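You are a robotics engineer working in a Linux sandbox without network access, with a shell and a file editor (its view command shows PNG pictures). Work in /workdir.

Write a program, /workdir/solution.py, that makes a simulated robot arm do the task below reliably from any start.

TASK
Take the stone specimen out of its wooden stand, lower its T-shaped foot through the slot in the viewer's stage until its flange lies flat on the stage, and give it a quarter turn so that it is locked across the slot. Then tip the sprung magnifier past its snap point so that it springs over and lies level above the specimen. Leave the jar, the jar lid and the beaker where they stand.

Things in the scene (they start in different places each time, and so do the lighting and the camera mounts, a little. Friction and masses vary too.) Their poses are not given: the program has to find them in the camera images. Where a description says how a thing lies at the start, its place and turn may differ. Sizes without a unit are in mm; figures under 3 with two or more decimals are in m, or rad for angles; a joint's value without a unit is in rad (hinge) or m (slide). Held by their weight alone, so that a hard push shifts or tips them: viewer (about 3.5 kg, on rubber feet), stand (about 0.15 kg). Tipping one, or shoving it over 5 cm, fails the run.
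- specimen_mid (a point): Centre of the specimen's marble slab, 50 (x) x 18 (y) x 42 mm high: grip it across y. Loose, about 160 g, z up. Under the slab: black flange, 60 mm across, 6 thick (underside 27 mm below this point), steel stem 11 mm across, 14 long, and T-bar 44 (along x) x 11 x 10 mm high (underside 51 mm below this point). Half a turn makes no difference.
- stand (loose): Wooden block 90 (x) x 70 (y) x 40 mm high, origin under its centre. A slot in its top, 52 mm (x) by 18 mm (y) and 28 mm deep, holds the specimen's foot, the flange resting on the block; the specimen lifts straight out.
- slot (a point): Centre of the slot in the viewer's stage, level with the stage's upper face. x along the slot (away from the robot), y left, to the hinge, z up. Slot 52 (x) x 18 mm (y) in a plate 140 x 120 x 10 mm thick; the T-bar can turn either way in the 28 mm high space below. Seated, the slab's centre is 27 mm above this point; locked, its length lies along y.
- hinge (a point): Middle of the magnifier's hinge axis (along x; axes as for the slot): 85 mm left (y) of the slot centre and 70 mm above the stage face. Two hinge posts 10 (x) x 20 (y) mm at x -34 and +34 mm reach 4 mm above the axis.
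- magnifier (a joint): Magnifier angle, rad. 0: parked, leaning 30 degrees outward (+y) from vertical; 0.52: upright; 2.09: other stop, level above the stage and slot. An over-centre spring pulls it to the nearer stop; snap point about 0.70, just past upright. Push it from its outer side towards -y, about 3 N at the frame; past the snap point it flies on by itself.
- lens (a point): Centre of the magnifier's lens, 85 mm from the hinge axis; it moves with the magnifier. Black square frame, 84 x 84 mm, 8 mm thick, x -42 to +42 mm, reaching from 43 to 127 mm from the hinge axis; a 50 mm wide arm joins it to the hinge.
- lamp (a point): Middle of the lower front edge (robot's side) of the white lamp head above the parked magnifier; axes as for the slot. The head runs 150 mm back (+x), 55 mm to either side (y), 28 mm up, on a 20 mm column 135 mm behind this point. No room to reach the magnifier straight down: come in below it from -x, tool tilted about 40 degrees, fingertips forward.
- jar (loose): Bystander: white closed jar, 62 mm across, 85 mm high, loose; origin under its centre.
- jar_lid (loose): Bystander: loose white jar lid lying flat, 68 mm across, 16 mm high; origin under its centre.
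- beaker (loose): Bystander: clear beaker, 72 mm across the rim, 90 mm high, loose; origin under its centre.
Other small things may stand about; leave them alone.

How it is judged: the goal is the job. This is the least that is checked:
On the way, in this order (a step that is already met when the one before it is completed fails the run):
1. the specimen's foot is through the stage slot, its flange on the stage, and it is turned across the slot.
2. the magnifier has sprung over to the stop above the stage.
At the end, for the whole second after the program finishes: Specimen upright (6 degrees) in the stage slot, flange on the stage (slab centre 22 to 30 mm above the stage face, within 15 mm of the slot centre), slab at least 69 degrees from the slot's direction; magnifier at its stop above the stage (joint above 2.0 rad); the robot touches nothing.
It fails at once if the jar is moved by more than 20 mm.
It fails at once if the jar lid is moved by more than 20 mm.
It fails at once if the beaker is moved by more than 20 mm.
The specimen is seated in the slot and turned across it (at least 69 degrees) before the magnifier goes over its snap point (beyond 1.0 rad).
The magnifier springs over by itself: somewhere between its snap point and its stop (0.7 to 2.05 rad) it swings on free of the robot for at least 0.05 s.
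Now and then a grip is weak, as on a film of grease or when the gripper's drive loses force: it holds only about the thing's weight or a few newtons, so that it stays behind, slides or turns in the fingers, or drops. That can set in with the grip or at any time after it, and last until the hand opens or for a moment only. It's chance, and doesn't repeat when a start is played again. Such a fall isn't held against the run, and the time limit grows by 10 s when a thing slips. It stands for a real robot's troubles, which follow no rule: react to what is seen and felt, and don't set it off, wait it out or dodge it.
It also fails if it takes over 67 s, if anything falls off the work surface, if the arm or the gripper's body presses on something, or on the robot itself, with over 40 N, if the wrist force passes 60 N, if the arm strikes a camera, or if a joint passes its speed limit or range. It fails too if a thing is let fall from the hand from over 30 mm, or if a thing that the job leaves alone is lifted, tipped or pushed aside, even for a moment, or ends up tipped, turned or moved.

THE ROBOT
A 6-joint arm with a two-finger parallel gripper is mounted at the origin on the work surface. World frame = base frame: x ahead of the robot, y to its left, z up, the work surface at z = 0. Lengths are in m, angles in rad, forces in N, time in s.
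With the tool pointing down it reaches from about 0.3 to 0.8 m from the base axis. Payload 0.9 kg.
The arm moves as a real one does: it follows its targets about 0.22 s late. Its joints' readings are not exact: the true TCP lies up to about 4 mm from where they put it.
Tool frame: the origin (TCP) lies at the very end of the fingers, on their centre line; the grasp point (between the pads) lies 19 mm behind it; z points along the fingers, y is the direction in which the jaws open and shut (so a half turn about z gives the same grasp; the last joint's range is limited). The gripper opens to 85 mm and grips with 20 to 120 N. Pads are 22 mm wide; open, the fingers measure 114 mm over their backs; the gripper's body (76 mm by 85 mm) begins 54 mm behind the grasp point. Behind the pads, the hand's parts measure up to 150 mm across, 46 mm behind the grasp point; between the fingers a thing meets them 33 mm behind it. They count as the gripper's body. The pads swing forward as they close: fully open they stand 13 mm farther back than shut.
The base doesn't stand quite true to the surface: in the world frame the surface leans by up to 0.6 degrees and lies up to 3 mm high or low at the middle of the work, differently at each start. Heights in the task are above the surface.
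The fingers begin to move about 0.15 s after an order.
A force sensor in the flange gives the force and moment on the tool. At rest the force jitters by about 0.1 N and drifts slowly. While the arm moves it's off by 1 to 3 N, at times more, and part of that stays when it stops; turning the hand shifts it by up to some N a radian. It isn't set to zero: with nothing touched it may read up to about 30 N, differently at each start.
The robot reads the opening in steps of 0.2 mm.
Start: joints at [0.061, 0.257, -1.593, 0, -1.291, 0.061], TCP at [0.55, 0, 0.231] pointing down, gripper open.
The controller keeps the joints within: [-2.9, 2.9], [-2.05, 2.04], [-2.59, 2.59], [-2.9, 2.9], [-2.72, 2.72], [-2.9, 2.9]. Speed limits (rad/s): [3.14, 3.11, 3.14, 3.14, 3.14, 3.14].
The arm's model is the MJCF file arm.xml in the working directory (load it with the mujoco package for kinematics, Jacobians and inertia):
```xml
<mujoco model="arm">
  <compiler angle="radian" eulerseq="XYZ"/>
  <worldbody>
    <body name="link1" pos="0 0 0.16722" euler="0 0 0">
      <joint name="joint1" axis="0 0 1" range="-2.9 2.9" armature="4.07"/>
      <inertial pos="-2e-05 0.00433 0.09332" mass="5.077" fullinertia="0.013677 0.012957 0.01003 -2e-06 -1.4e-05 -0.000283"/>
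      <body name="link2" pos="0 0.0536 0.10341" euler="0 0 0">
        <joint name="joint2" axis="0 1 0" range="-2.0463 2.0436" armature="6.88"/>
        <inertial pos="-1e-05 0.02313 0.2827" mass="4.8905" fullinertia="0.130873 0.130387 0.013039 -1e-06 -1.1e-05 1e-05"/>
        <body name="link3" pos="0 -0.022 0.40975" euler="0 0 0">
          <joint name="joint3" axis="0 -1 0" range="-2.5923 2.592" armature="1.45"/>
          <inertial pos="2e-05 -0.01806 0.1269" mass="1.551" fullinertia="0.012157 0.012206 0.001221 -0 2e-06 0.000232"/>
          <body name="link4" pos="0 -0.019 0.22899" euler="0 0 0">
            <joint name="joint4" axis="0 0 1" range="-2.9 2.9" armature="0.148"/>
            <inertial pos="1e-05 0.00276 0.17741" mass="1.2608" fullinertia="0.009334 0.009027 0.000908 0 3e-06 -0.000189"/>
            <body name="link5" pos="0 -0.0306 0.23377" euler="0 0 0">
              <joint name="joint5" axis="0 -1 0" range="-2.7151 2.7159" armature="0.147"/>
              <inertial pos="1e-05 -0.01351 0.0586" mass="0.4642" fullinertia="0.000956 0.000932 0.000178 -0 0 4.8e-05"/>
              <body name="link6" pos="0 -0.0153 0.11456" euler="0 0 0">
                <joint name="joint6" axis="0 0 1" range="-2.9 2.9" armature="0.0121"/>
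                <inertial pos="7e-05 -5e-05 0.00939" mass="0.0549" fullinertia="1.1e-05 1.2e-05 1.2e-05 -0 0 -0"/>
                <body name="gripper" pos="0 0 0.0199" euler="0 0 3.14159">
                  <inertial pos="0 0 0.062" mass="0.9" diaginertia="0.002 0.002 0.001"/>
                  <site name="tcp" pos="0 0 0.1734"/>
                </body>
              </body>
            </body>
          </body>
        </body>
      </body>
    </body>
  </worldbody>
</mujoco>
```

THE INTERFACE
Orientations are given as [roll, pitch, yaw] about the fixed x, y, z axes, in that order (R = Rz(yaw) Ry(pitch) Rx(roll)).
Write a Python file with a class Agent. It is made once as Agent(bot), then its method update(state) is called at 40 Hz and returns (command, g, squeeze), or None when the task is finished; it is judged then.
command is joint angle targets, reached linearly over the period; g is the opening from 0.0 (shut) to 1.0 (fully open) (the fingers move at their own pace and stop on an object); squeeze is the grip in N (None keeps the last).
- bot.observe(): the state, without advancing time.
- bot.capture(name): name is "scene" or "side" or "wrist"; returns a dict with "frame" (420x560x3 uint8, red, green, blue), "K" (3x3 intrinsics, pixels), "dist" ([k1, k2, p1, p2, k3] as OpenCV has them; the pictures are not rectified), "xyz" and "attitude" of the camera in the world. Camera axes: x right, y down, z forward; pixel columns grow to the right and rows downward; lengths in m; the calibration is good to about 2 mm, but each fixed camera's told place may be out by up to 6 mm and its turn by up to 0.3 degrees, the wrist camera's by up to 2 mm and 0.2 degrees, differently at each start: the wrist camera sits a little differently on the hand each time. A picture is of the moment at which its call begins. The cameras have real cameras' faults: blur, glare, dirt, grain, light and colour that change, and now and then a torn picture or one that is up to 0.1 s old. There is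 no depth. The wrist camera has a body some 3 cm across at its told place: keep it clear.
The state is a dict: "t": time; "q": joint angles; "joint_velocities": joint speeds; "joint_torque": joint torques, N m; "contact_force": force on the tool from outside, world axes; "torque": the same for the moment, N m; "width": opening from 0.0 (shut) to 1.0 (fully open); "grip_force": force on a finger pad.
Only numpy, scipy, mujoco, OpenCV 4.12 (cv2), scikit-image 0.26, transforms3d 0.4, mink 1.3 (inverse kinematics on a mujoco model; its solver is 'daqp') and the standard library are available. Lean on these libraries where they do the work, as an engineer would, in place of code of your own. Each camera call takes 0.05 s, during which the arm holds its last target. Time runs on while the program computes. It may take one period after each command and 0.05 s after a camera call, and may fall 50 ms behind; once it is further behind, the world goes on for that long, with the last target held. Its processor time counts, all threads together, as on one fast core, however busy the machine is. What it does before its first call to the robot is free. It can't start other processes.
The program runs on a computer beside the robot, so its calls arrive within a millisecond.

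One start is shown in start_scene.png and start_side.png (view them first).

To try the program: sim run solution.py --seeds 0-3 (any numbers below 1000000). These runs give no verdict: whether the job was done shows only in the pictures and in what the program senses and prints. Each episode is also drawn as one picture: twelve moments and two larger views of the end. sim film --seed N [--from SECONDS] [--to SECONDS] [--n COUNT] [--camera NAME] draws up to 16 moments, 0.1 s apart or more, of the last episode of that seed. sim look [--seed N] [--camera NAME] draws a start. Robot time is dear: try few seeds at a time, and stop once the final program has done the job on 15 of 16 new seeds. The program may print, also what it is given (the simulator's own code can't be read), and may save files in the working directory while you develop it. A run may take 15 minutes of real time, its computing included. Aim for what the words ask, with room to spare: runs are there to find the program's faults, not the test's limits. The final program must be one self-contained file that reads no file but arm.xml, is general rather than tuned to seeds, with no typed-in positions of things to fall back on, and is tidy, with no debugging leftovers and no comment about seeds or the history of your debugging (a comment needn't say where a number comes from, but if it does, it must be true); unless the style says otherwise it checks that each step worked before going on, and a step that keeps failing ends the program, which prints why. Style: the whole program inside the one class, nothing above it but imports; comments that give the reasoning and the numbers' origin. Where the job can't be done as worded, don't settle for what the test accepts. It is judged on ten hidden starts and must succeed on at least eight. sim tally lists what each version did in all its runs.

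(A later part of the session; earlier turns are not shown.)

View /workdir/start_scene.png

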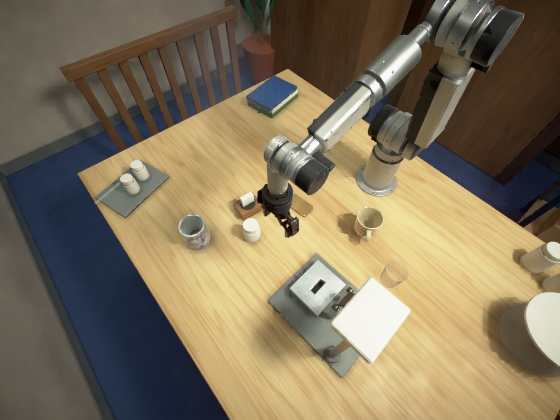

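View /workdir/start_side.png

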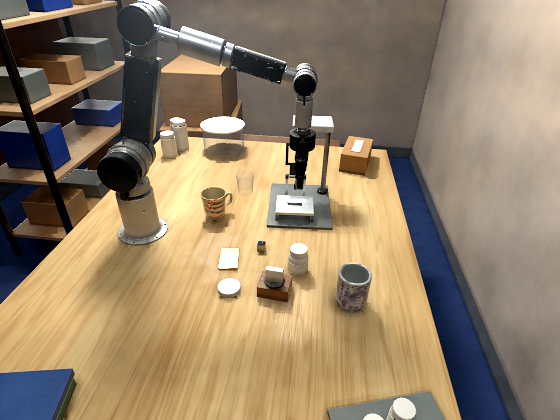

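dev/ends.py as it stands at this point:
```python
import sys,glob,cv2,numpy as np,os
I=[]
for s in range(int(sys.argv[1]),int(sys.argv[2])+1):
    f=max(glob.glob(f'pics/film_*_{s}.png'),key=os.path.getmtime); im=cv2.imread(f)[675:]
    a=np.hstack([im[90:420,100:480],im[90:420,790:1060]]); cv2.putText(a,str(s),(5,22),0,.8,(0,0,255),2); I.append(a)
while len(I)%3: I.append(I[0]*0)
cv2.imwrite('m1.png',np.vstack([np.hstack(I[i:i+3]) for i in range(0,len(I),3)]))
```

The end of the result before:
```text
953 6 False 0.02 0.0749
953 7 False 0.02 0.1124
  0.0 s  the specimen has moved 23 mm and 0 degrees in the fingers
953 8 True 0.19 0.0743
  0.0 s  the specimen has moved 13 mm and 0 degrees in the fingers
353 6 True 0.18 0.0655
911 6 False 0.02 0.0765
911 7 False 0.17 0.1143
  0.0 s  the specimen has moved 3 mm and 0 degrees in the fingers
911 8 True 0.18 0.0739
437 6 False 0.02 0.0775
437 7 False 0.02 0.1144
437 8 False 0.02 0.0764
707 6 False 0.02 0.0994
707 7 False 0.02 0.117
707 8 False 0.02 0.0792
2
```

```bash
cd /workdir; sim run solution.py --seeds 200-207 | grep -v drawn
```

```text
seed 200: ran (32.0 s, 0.3 s of it while the program computed)
  peaks (forces smoothed over 0.04 s; joint_speed as a share of its limit): {'wrist_N': 10.37, 'joint_speed': 0.43}
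  printed:
      3.9 s  slot at [ 0.657 -0.001  0.052], 81% of its edges seen
      6.2 s  specimen at [ 0.56  -0.266  0.067], leaning 0 degrees, 82% of its edges seen
     14.4 s  the grip has weakened; squeezing harder
     15.8 s  flange on the stage, +0.5 mm from the expected height
     17.6 s  specimen at [ 0.658 -0.001  0.077], leaning 0 degrees, 73% of its edges seen
     19.9 s  the grip has weakened; squeezing harder
     24.1 s  specimen at [ 0.657 -0.002  0.077], leaning 0 degrees, 98% of its edges seen
     24.1 s  the specimen is locked across the slot
     30.6 s  the magnifier lies level (edge scores: level 1.22, parked 0.06)
seed 201: ran (29.04 s, 0.29 s of it while the program computed)
  peaks (forces smoothed over 0.04 s; joint_speed as a share of its limit): {'wrist_N': 12.49, 'joint_speed': 0.43}
  printed:
      3.9 s  slot at [ 0.655 -0.055  0.05 ], 91% of its edges seen
      6.2 s  specimen at [ 0.534 -0.31   0.066], leaning 0 degrees, 79% of its edges seen
     16.2 s  flange on the stage, -4.3 mm from the expected height
     21.2 s  specimen at [ 0.656 -0.054  0.071], leaning 0 degrees, 96% of its edges seen
     21.2 s  the specimen is locked across the slot
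     27.6 s  the magnifier lies level (edge scores: level 1.11, parked 0.12)
seed 202: ran (29.36 s, 0.31 s of it while the program computed)
  peaks (forces smoothed over 0.04 s; joint_speed as a share of its limit): {'wrist_N': 11.69, 'joint_speed': 0.43}
  printed:
      3.8 s  slot at [0.574 0.161 0.049], 93% of its edges seen
      6.7 s  specimen at [ 0.517 -0.239  0.065], leaning 0 degrees, 84% of its edges seen
     17.0 s  flange on the stage, -3.4 mm from the expected height
     21.3 s  specimen at [0.575 0.161 0.072], leaning 0 degrees, 91% of its edges seen
     21.3 s  the specimen is locked across the slot
     27.9 s  the magnifier lies level (edge scores: level 1.07, parked 0.00)
seed 203: ran (28.25 s, 0.5 s of it while the program computed)
  peaks (forces smoothed over 0.04 s; joint_speed as a share of its limit): {'wrist_N': 14.75, 'joint_speed': 0.43}
  printed:
      3.6 s  slot at [0.514 0.046 0.05 ], 91% of its edges seen
      5.9 s  specimen at [ 0.39  -0.18   0.066], leaning 0 degrees, 93% of its edges seen
     15.7 s  flange on the stage, -2.5 mm from the expected height
     20.2 s  specimen at [0.514 0.046 0.073], leaning 0 degrees, 97% of its edges seen
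     20.2 s  the specimen is locked across the slot
     26.8 s  the magnifier lies level (edge scores: level 1.35, parked 0.02)
seed 204: ran (32.38 s, 0.31 s of it while the program computed)
  peaks (forces smoothed over 0.04 s; joint_speed as a share of its limit): {'wrist_N': 11.73, 'joint_speed': 0.43}
  printed:
      3.9 s  slot at [0.608 0.147 0.051], 80% of its edges seen
      6.4 s  specimen at [ 0.482 -0.147  0.066], leaning 0 degrees, 97% of its edges seen
     10.2 s  the grip has weakened; squeezing harder
     16.3 s  flange on the stage, -2.4 mm from the expected height
     17.9 s  specimen at [0.607 0.147 0.077], leaning 0 degrees, 96% of its edges seen
     24.4 s  specimen at [0.608 0.146 0.077], leaning 0 degrees, 90% of its edges seen
     24.4 s  the specimen is locked across the slot
     30.9 s  the magnifier lies level (edge scores: level 1.14, parked 0.11)
seed 205: ran (28.06 s, 0.28 s of it while the program computed)
  peaks (forces smoothed over 0.04 s; joint_speed as a share of its limit): {'wrist_N': 13.45, 'joint_speed': 0.43}
  printed:
      3.6 s  slot at [ 0.528 -0.004  0.051], 92% of its edges seen
      5.9 s  specimen at [ 0.401 -0.247  0.066], leaning 0 degrees, 95% of its edges seen
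     15.7 s  flange on the stage, -2.1 mm from the expected height
     20.0 s  specimen at [ 0.529 -0.005  0.075], leaning 0 degrees, 89% of its edges seen
     20.0 s  the specimen is locked across the slot
     26.6 s  the magnifier lies level (edge scores: level 1.14, parked 0.10)
seed 206: ran (35.02 s, 0.27 s of it while the program computed)
  peaks (forces smoothed over 0.04 s; joint_speed as a share of its limit): {'wrist_N': 12.6, 'joint_speed': 0.43}
  printed:
      4.0 s  slot at [0.685 0.05  0.05 ], 74% of its edges seen
      6.8 s  specimen at [ 0.61  -0.345  0.066], leaning 0 degrees, 88% of its edges seen
      9.8 s  the grip has weakened; squeezing harder
     12.2 s  specimen at [ 0.613 -0.346  0.066], leaning 0 degrees, 89% of its edges seen
     22.6 s  flange on the stage, -4.4 mm from the expected height
     27.0 s  specimen at [0.685 0.05  0.072], leaning 0 degrees, 97% of its edges seen
     27.0 s  the specimen is locked across the slot
     33.6 s  the magnifier lies level (edge scores: level 1.34, parked -0.02)
seed 207: ran (29.18 s, 0.31 s of it while the program computed)
  peaks (forces smoothed over 0.04 s; joint_speed as a share of its limit): {'wrist_N': 22.28, 'joint_speed': 0.43}
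  printed:
      3.7 s  slot at [0.486 0.091 0.051], 93% of its edges seen
      6.6 s  specimen at [ 0.461 -0.314  0.067], leaning 0 degrees, 94% of its edges seen
     16.8 s  flange on the stage, -1.5 mm from the expected height
     21.1 s  specimen at [0.487 0.089 0.077], leaning 0 degrees, 82% of its edges seen
     21.1 s  the specimen is locked across the slot
     27.7 s  the magnifier lies level (edge scores: level 1.03, parked 0.01)
8 run
```

```bash
cd /workdir; sim run solution.py --seeds 208-215 | grep -v drawn; python dev/ends.py 200 215
```

View /workdir/m1.png

```text
seed 208: ran (29.83 s, 0.33 s of it while the program computed)
  peaks (forces smoothed over 0.04 s; joint_speed as a share of its limit): {'wrist_N': 10.75, 'joint_speed': 0.43}
  printed:
      4.0 s  slot at [0.68  0.109 0.051], 94% of its edges seen
      7.1 s  specimen at [ 0.576 -0.334  0.066], leaning 0 degrees, 93% of its edges seen
     17.5 s  flange on the stage, -1.7 mm from the expected height
     21.9 s  specimen at [0.679 0.109 0.076], leaning 0 degrees, 95% of its edges seen
     21.9 s  the specimen is locked across the slot
     28.4 s  the magnifier lies level (edge scores: level 1.12, parked 0.02)
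seed 209: ran (29.58 s, 0.31 s of it while the program computed)
  peaks (forces smoothed over 0.04 s; joint_speed as a share of its limit): {'wrist_N': 13.1, 'joint_speed': 0.43}
  printed:
      3.9 s  slot at [0.648 0.059 0.051], 71% of its edges seen
      6.8 s  specimen at [ 0.588 -0.369  0.067], leaning 0 degrees, 98% of its edges seen
     17.3 s  flange on the stage, -2.4 mm from the expected height
     21.6 s  specimen at [0.649 0.059 0.075], leaning 0 degrees, 88% of its edges seen
     21.6 s  the specimen is locked across the slot
     28.1 s  the magnifier lies level (edge scores: level 1.05, parked 0.09)
seed 210: ran (29.33 s, 0.33 s of it while the program computed)
  peaks (forces smoothed over 0.04 s; joint_speed as a share of its limit): {'wrist_N': 12.24, 'joint_speed': 0.43}
  printed:
      3.7 s  slot at [0.584 0.012 0.049], 85% of its edges seen
      6.7 s  specimen at [ 0.533 -0.418  0.066], leaning 0 degrees, 98% of its edges seen
     17.1 s  flange on the stage, -2.7 mm from the expected height
     21.4 s  specimen at [0.583 0.012 0.073], leaning 0 degrees, 90% of its edges seen
     21.4 s  the specimen is locked across the slot
     27.9 s  the magnifier lies level (edge scores: level 0.88, parked 0.00)
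seed 211: ran (28.24 s, 0.29 s of it while the program computed)
  peaks (forces smoothed over 0.04 s; joint_speed as a share of its limit): {'wrist_N': 9.74, 'joint_speed': 0.43}
  printed:
      4.0 s  slot at [ 0.714 -0.038  0.05 ], 74% of its edges seen
      6.3 s  specimen at [ 0.618 -0.261  0.065], leaning 0 degrees, 96% of its edges seen
     16.1 s  flange on the stage, -4.4 mm from the expected height
     20.4 s  specimen at [ 0.715 -0.038  0.072], leaning 0 degrees, 98% of its edges seen
     20.4 s  the specimen is locked across the slot
     26.8 s  the magnifier lies level (edge scores: level 1.19, parked 0.01)
seed 212: ran (32.8 s, 0.45 s of it while the program computed)
  peaks (forces smoothed over 0.04 s; joint_speed as a share of its limit): {'wrist_N': 12.76, 'joint_speed': 0.44}
  printed:
      3.7 s  slot at [0.571 0.1   0.05 ], 88% of its edges seen
      6.6 s  specimen at [ 0.497 -0.293  0.067], leaning 0 degrees, 98% of its edges seen
     16.6 s  the specimen has moved 3 mm and 9 degrees in the fingers
     16.6 s  flange on the stage, +2.4 mm from the expected height
     18.4 s  specimen at [0.57  0.1   0.077], leaning 0 degrees, 80% of its edges seen
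     24.9 s  specimen at [0.571 0.1   0.076], leaning 0 degrees, 91% of its edges seen
     24.9 s  the specimen is locked across the slot
     31.4 s  the magnifier lies level (edge scores: level 1.44, parked 0.06)
seed 213: ran (28.22 s, 0.32 s of it while the program computed)
  peaks (forces smoothed over 0.04 s; joint_speed as a share of its limit): {'wrist_N': 11.74, 'joint_speed': 0.43}
  printed:
      3.7 s  slot at [0.598 0.017 0.052], 84% of its edges seen
      6.1 s  specimen at [ 0.487 -0.243  0.066], leaning 0 degrees, 97% of its edges seen
     15.9 s  flange on the stage, -2.7 mm from the expected height
     20.3 s  specimen at [0.599 0.018 0.076], leaning 0 degrees, 98% of its edges seen
     20.3 s  the specimen is locked across the slot
     26.8 s  the magnifier lies level (edge scores: level 1.06, parked 0.09)
seed 214: ran (33.23 s, 0.48 s of it while the program computed)
  peaks (forces smoothed over 0.04 s; joint_speed as a share of its limit): {'wrist_N': 8.45, 'joint_speed': 0.43}
  printed:
      4.0 s  slot at [0.683 0.131 0.051], 96% of its edges seen
      6.9 s  specimen at [ 0.661 -0.276  0.066], leaning 0 degrees, 96% of its edges seen
     10.5 s  the grip has weakened; squeezing harder
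     13.3 s  the specimen has moved 3 mm and 1 degrees in the fingers
     17.0 s  flange on the stage, -1.0 mm from the expected height
     18.9 s  specimen at [0.684 0.131 0.077], leaning 0 degrees, 84% of its edges seen
     25.4 s  specimen at [0.683 0.129 0.078], leaning 0 degrees, 93% of its edges seen
     25.4 s  the specimen is locked across the slot
     31.8 s  the magnifier lies level (edge scores: level 1.10, parked 0.01)
seed 215: ran (28.1 s, 0.3 s of it while the program computed)
  peaks (forces smoothed over 0.04 s; joint_speed as a share of its limit): {'wrist_N': 12.82, 'joint_speed': 0.43}
  printed:
      3.9 s  slot at [ 0.656 -0.042  0.049], 85% of its edges seen
      6.2 s  specimen at [ 0.533 -0.27   0.066], leaning 0 degrees, 85% of its edges seen
     16.0 s  flange on the stage, -3.2 mm from the expected height
     20.4 s  specimen at [ 0.656 -0.041  0.072], leaning 0 degrees, 79% of its edges seen
     20.4 s  the specimen is locked across the slot
     26.6 s  the magnifier lies level (edge scores: level 1.03, parked 0.08)
8 run
```

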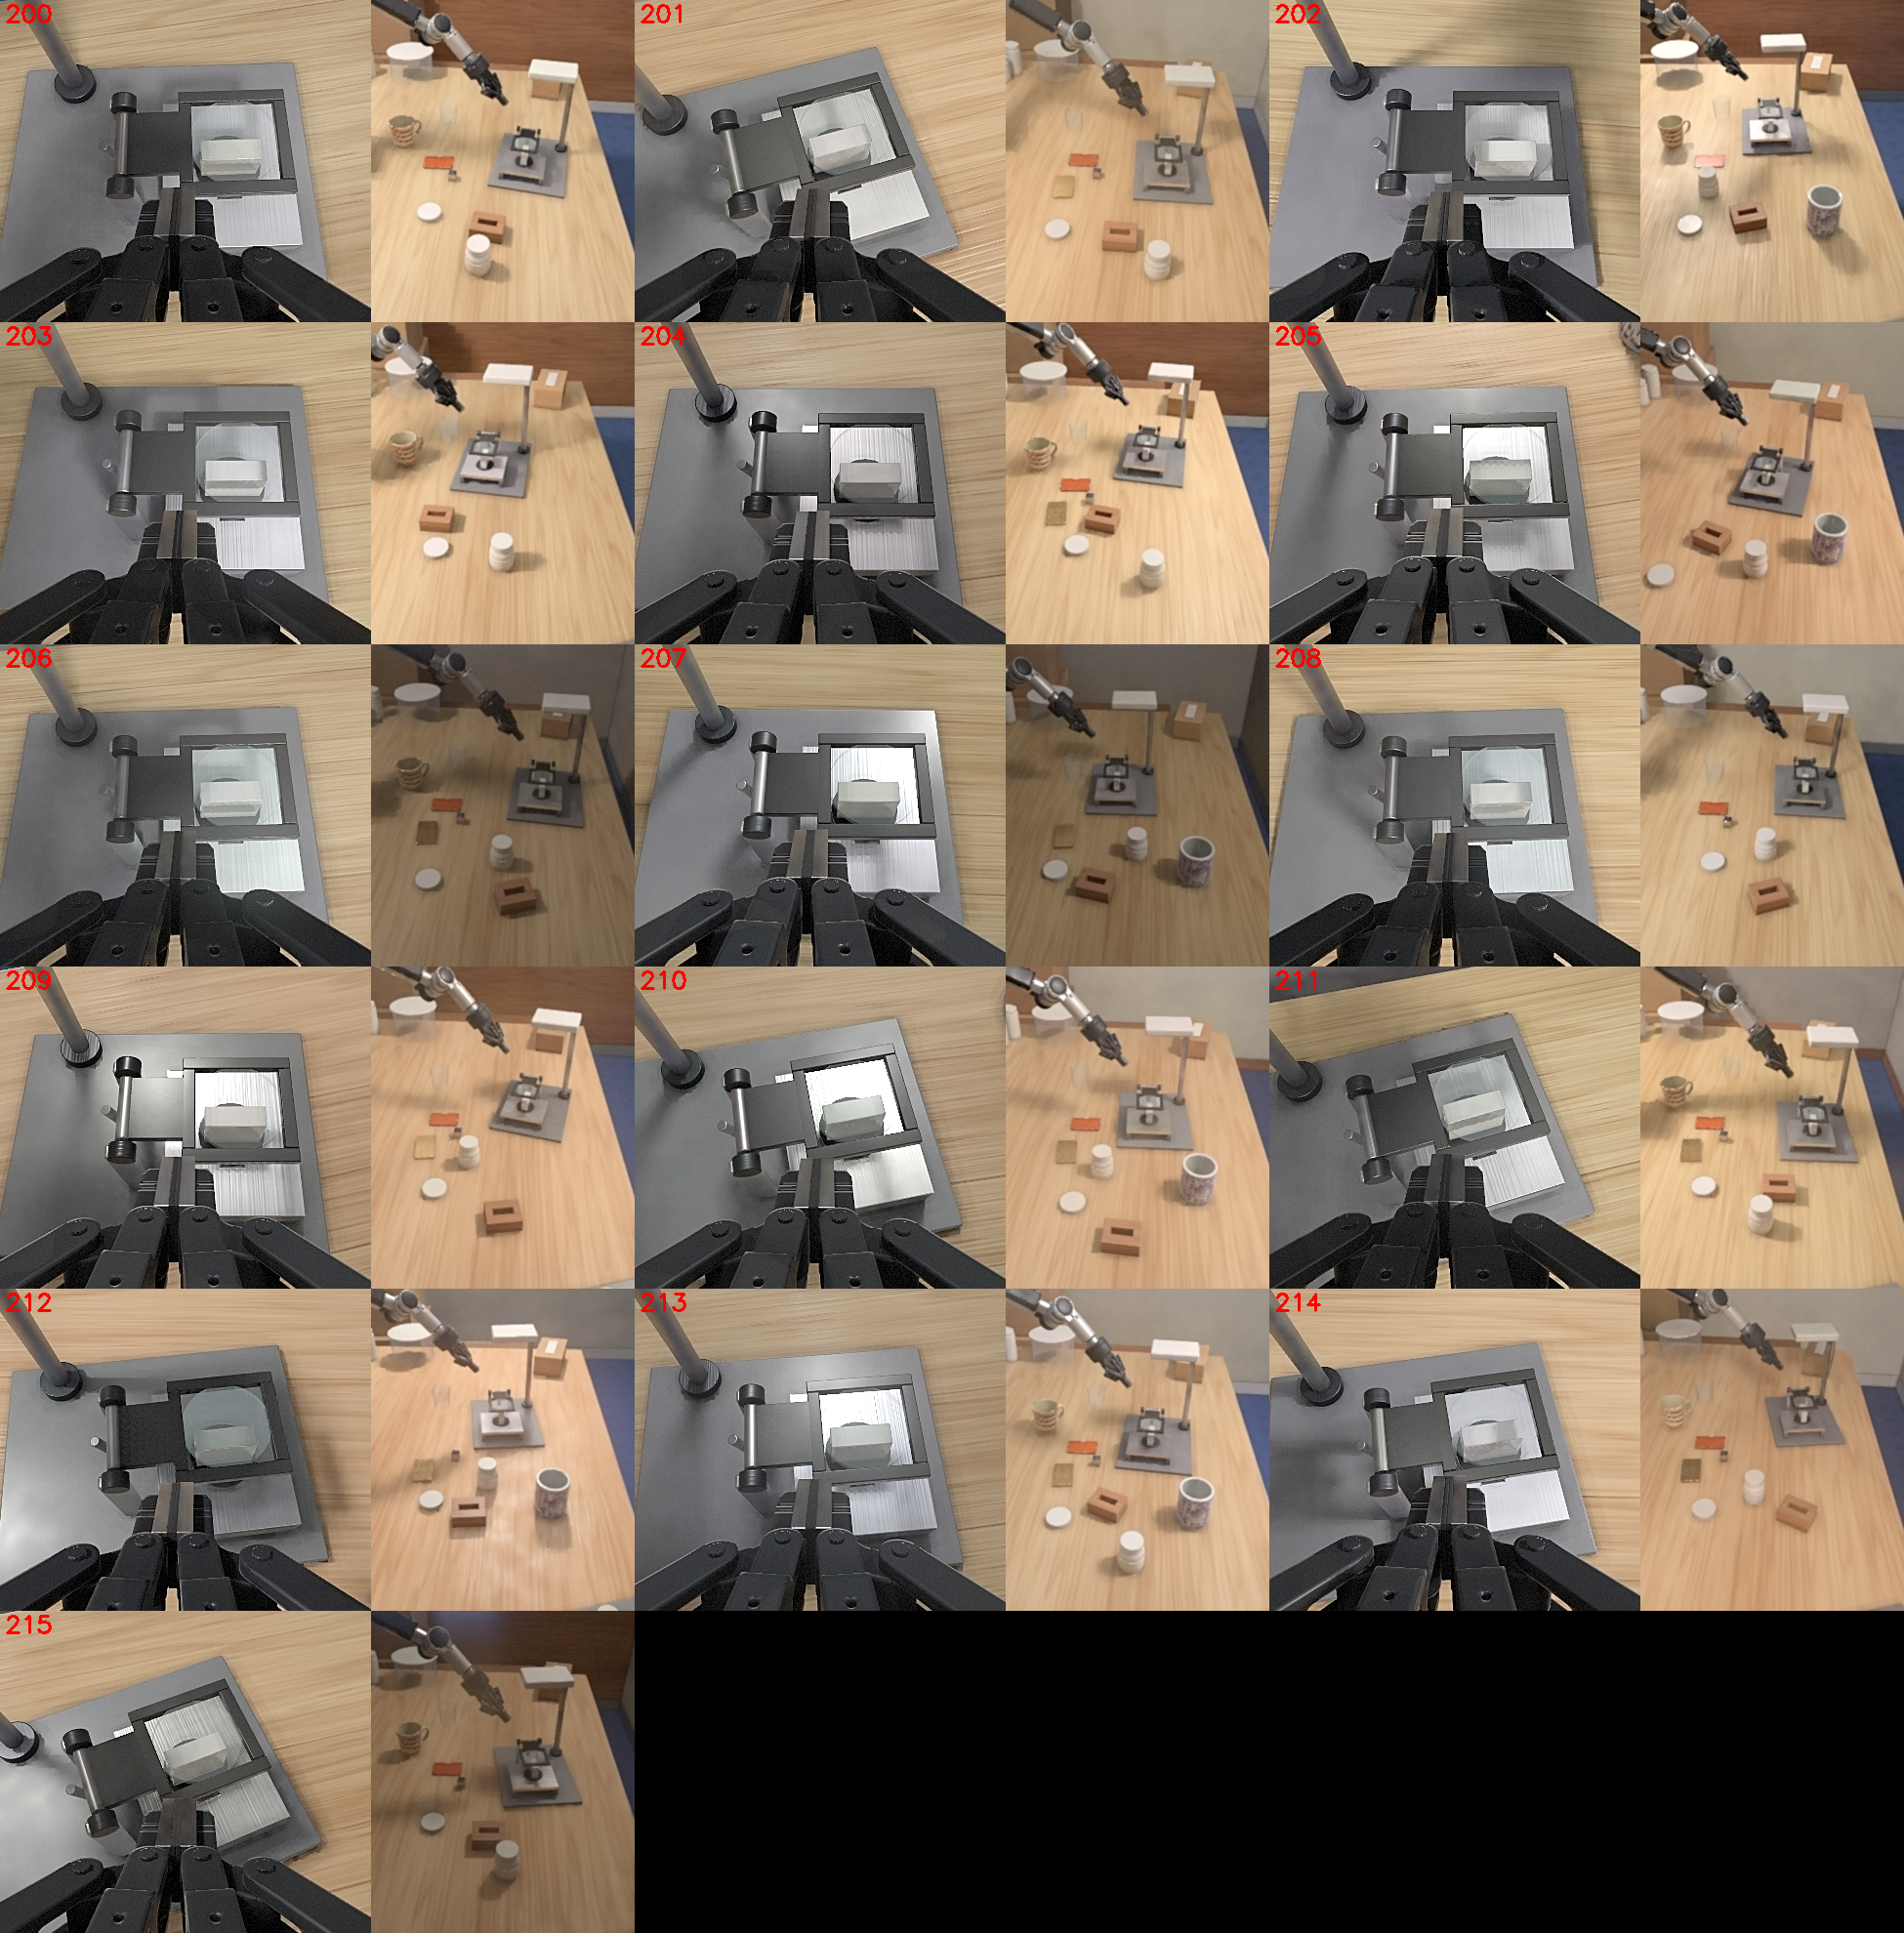

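```bash
cd /workdir; python - <<'E'
import glob,cv2,numpy as np,os
I=[]
for s in range(200,216):
    im=cv2.imread(max(glob.glob(f'pics/film_*_{s}.png'),key=os.path.getmtime)); a=im[:225,:300]; b=im[450:675,900:1200]
    g=lambda x:cv2.cvtColor(x,cv2.COLOR_BGR2GRAY).astype(float)
    A,B=g(a),g(b); B*=np.median(A)/np.median(B); c=np.dstack([A,A,B]).clip(0,255).astype(np.uint8)[70:215,70:250]
    c=cv2.resize(c,None,fx=2.7,fy=2.7,interpolation=cv2.INTER_CUBIC); cv2.putText(c,str(s),(5,22),0,.8,(0,255,255),2); I.append(c)
cv2.imwrite('m1.png',np.vstack([np.hstack(I[i:i+4]) for i in range(0,16,4)]))
E
sim tally; head -8 solution.py; grep -n -i "seed\|debug\|open(" solution.py; wc -l solution.py
```

View /workdir/m1.png

```text
version 1, dev/collect.py: 1 runs, on seeds 0; peak wrist force 1 N, highest fall 0 mm, largest shift of a thing to be left alone 0 mm
version 2, dev/collect.py: 8 runs, on seeds 0-7; peak wrist force 1 N, highest fall 0 mm, largest shift of a thing to be left alone 0 mm
version 3, dev/traced.py: 1 runs, on seeds 0; peak wrist force 10 N, highest fall 0 mm, largest shift of a thing to be left alone 1 mm
version 4, dev/traced.py: 6 runs, on seeds 1-6; peak wrist force 18 N, highest fall 0 mm, largest shift of a thing to be left alone 0 mm
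version 5, dev/traced.py: 2 runs, on seeds 2-3; peak wrist force 15 N, highest fall 97 mm, largest shift of a thing to be left alone 0 mm
version 6, dev/traced.py: 2 runs, on seeds 2-3; peak wrist force 17 N, highest fall 97 mm, largest shift of a thing to be left alone 0 mm
version 7, dev/traced.py: 1 runs, on seeds 20; peak wrist force 8 N, highest fall 120 mm, largest shift of a thing to be left alone 0 mm
version 8, dev/traced.py: 1 runs, on seeds 21; peak wrist force 19 N, highest fall 76 mm, largest shift of a thing to be left alone 1 mm
version 9, dev/traced.py: 1 runs, on seeds 22; peak wrist force 27 N, highest fall 17 mm, largest shift of a thing to be left alone 0 mm
version 10, solution.py: 8 runs, on seeds 100-107; peak wrist force 16 N, highest fall 0 mm, largest shift of a thing to be left alone 1 mm
version 11, solution.py as it stands: 16 runs, on seeds 200-215; peak wrist force 22 N, highest fall 0 mm, largest shift of a thing to be left alone 1 mm
import cv2
import mink
import mujoco
import numpy as np
from scipy.optimize import least_squares
from scipy.spatial.transform import Rotation


752 solution.py
```

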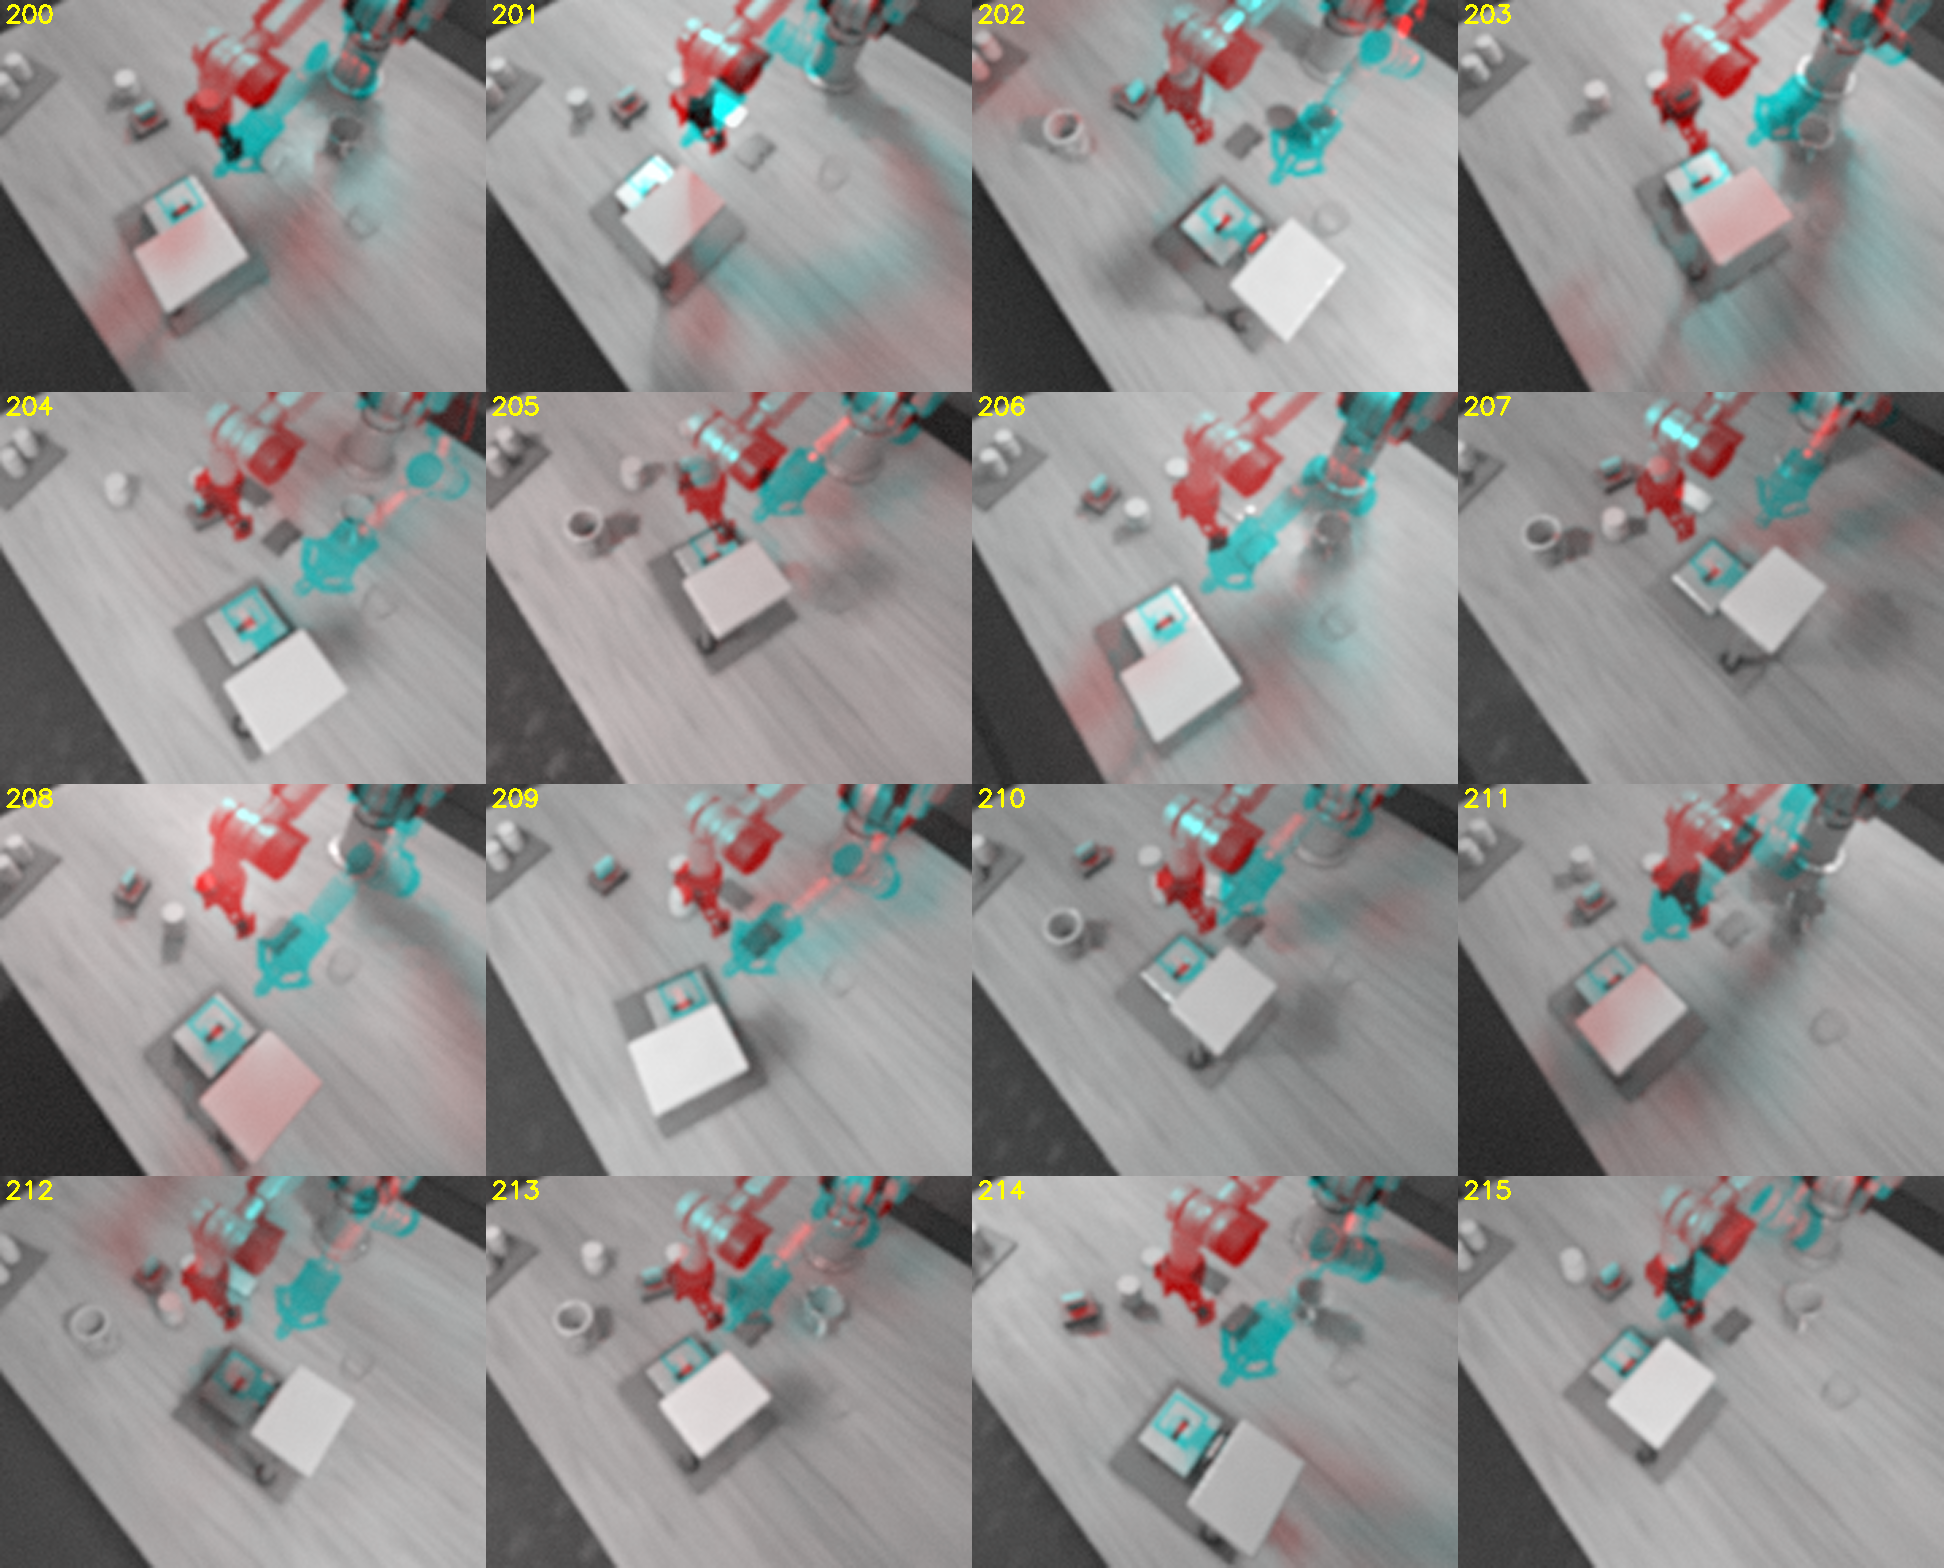

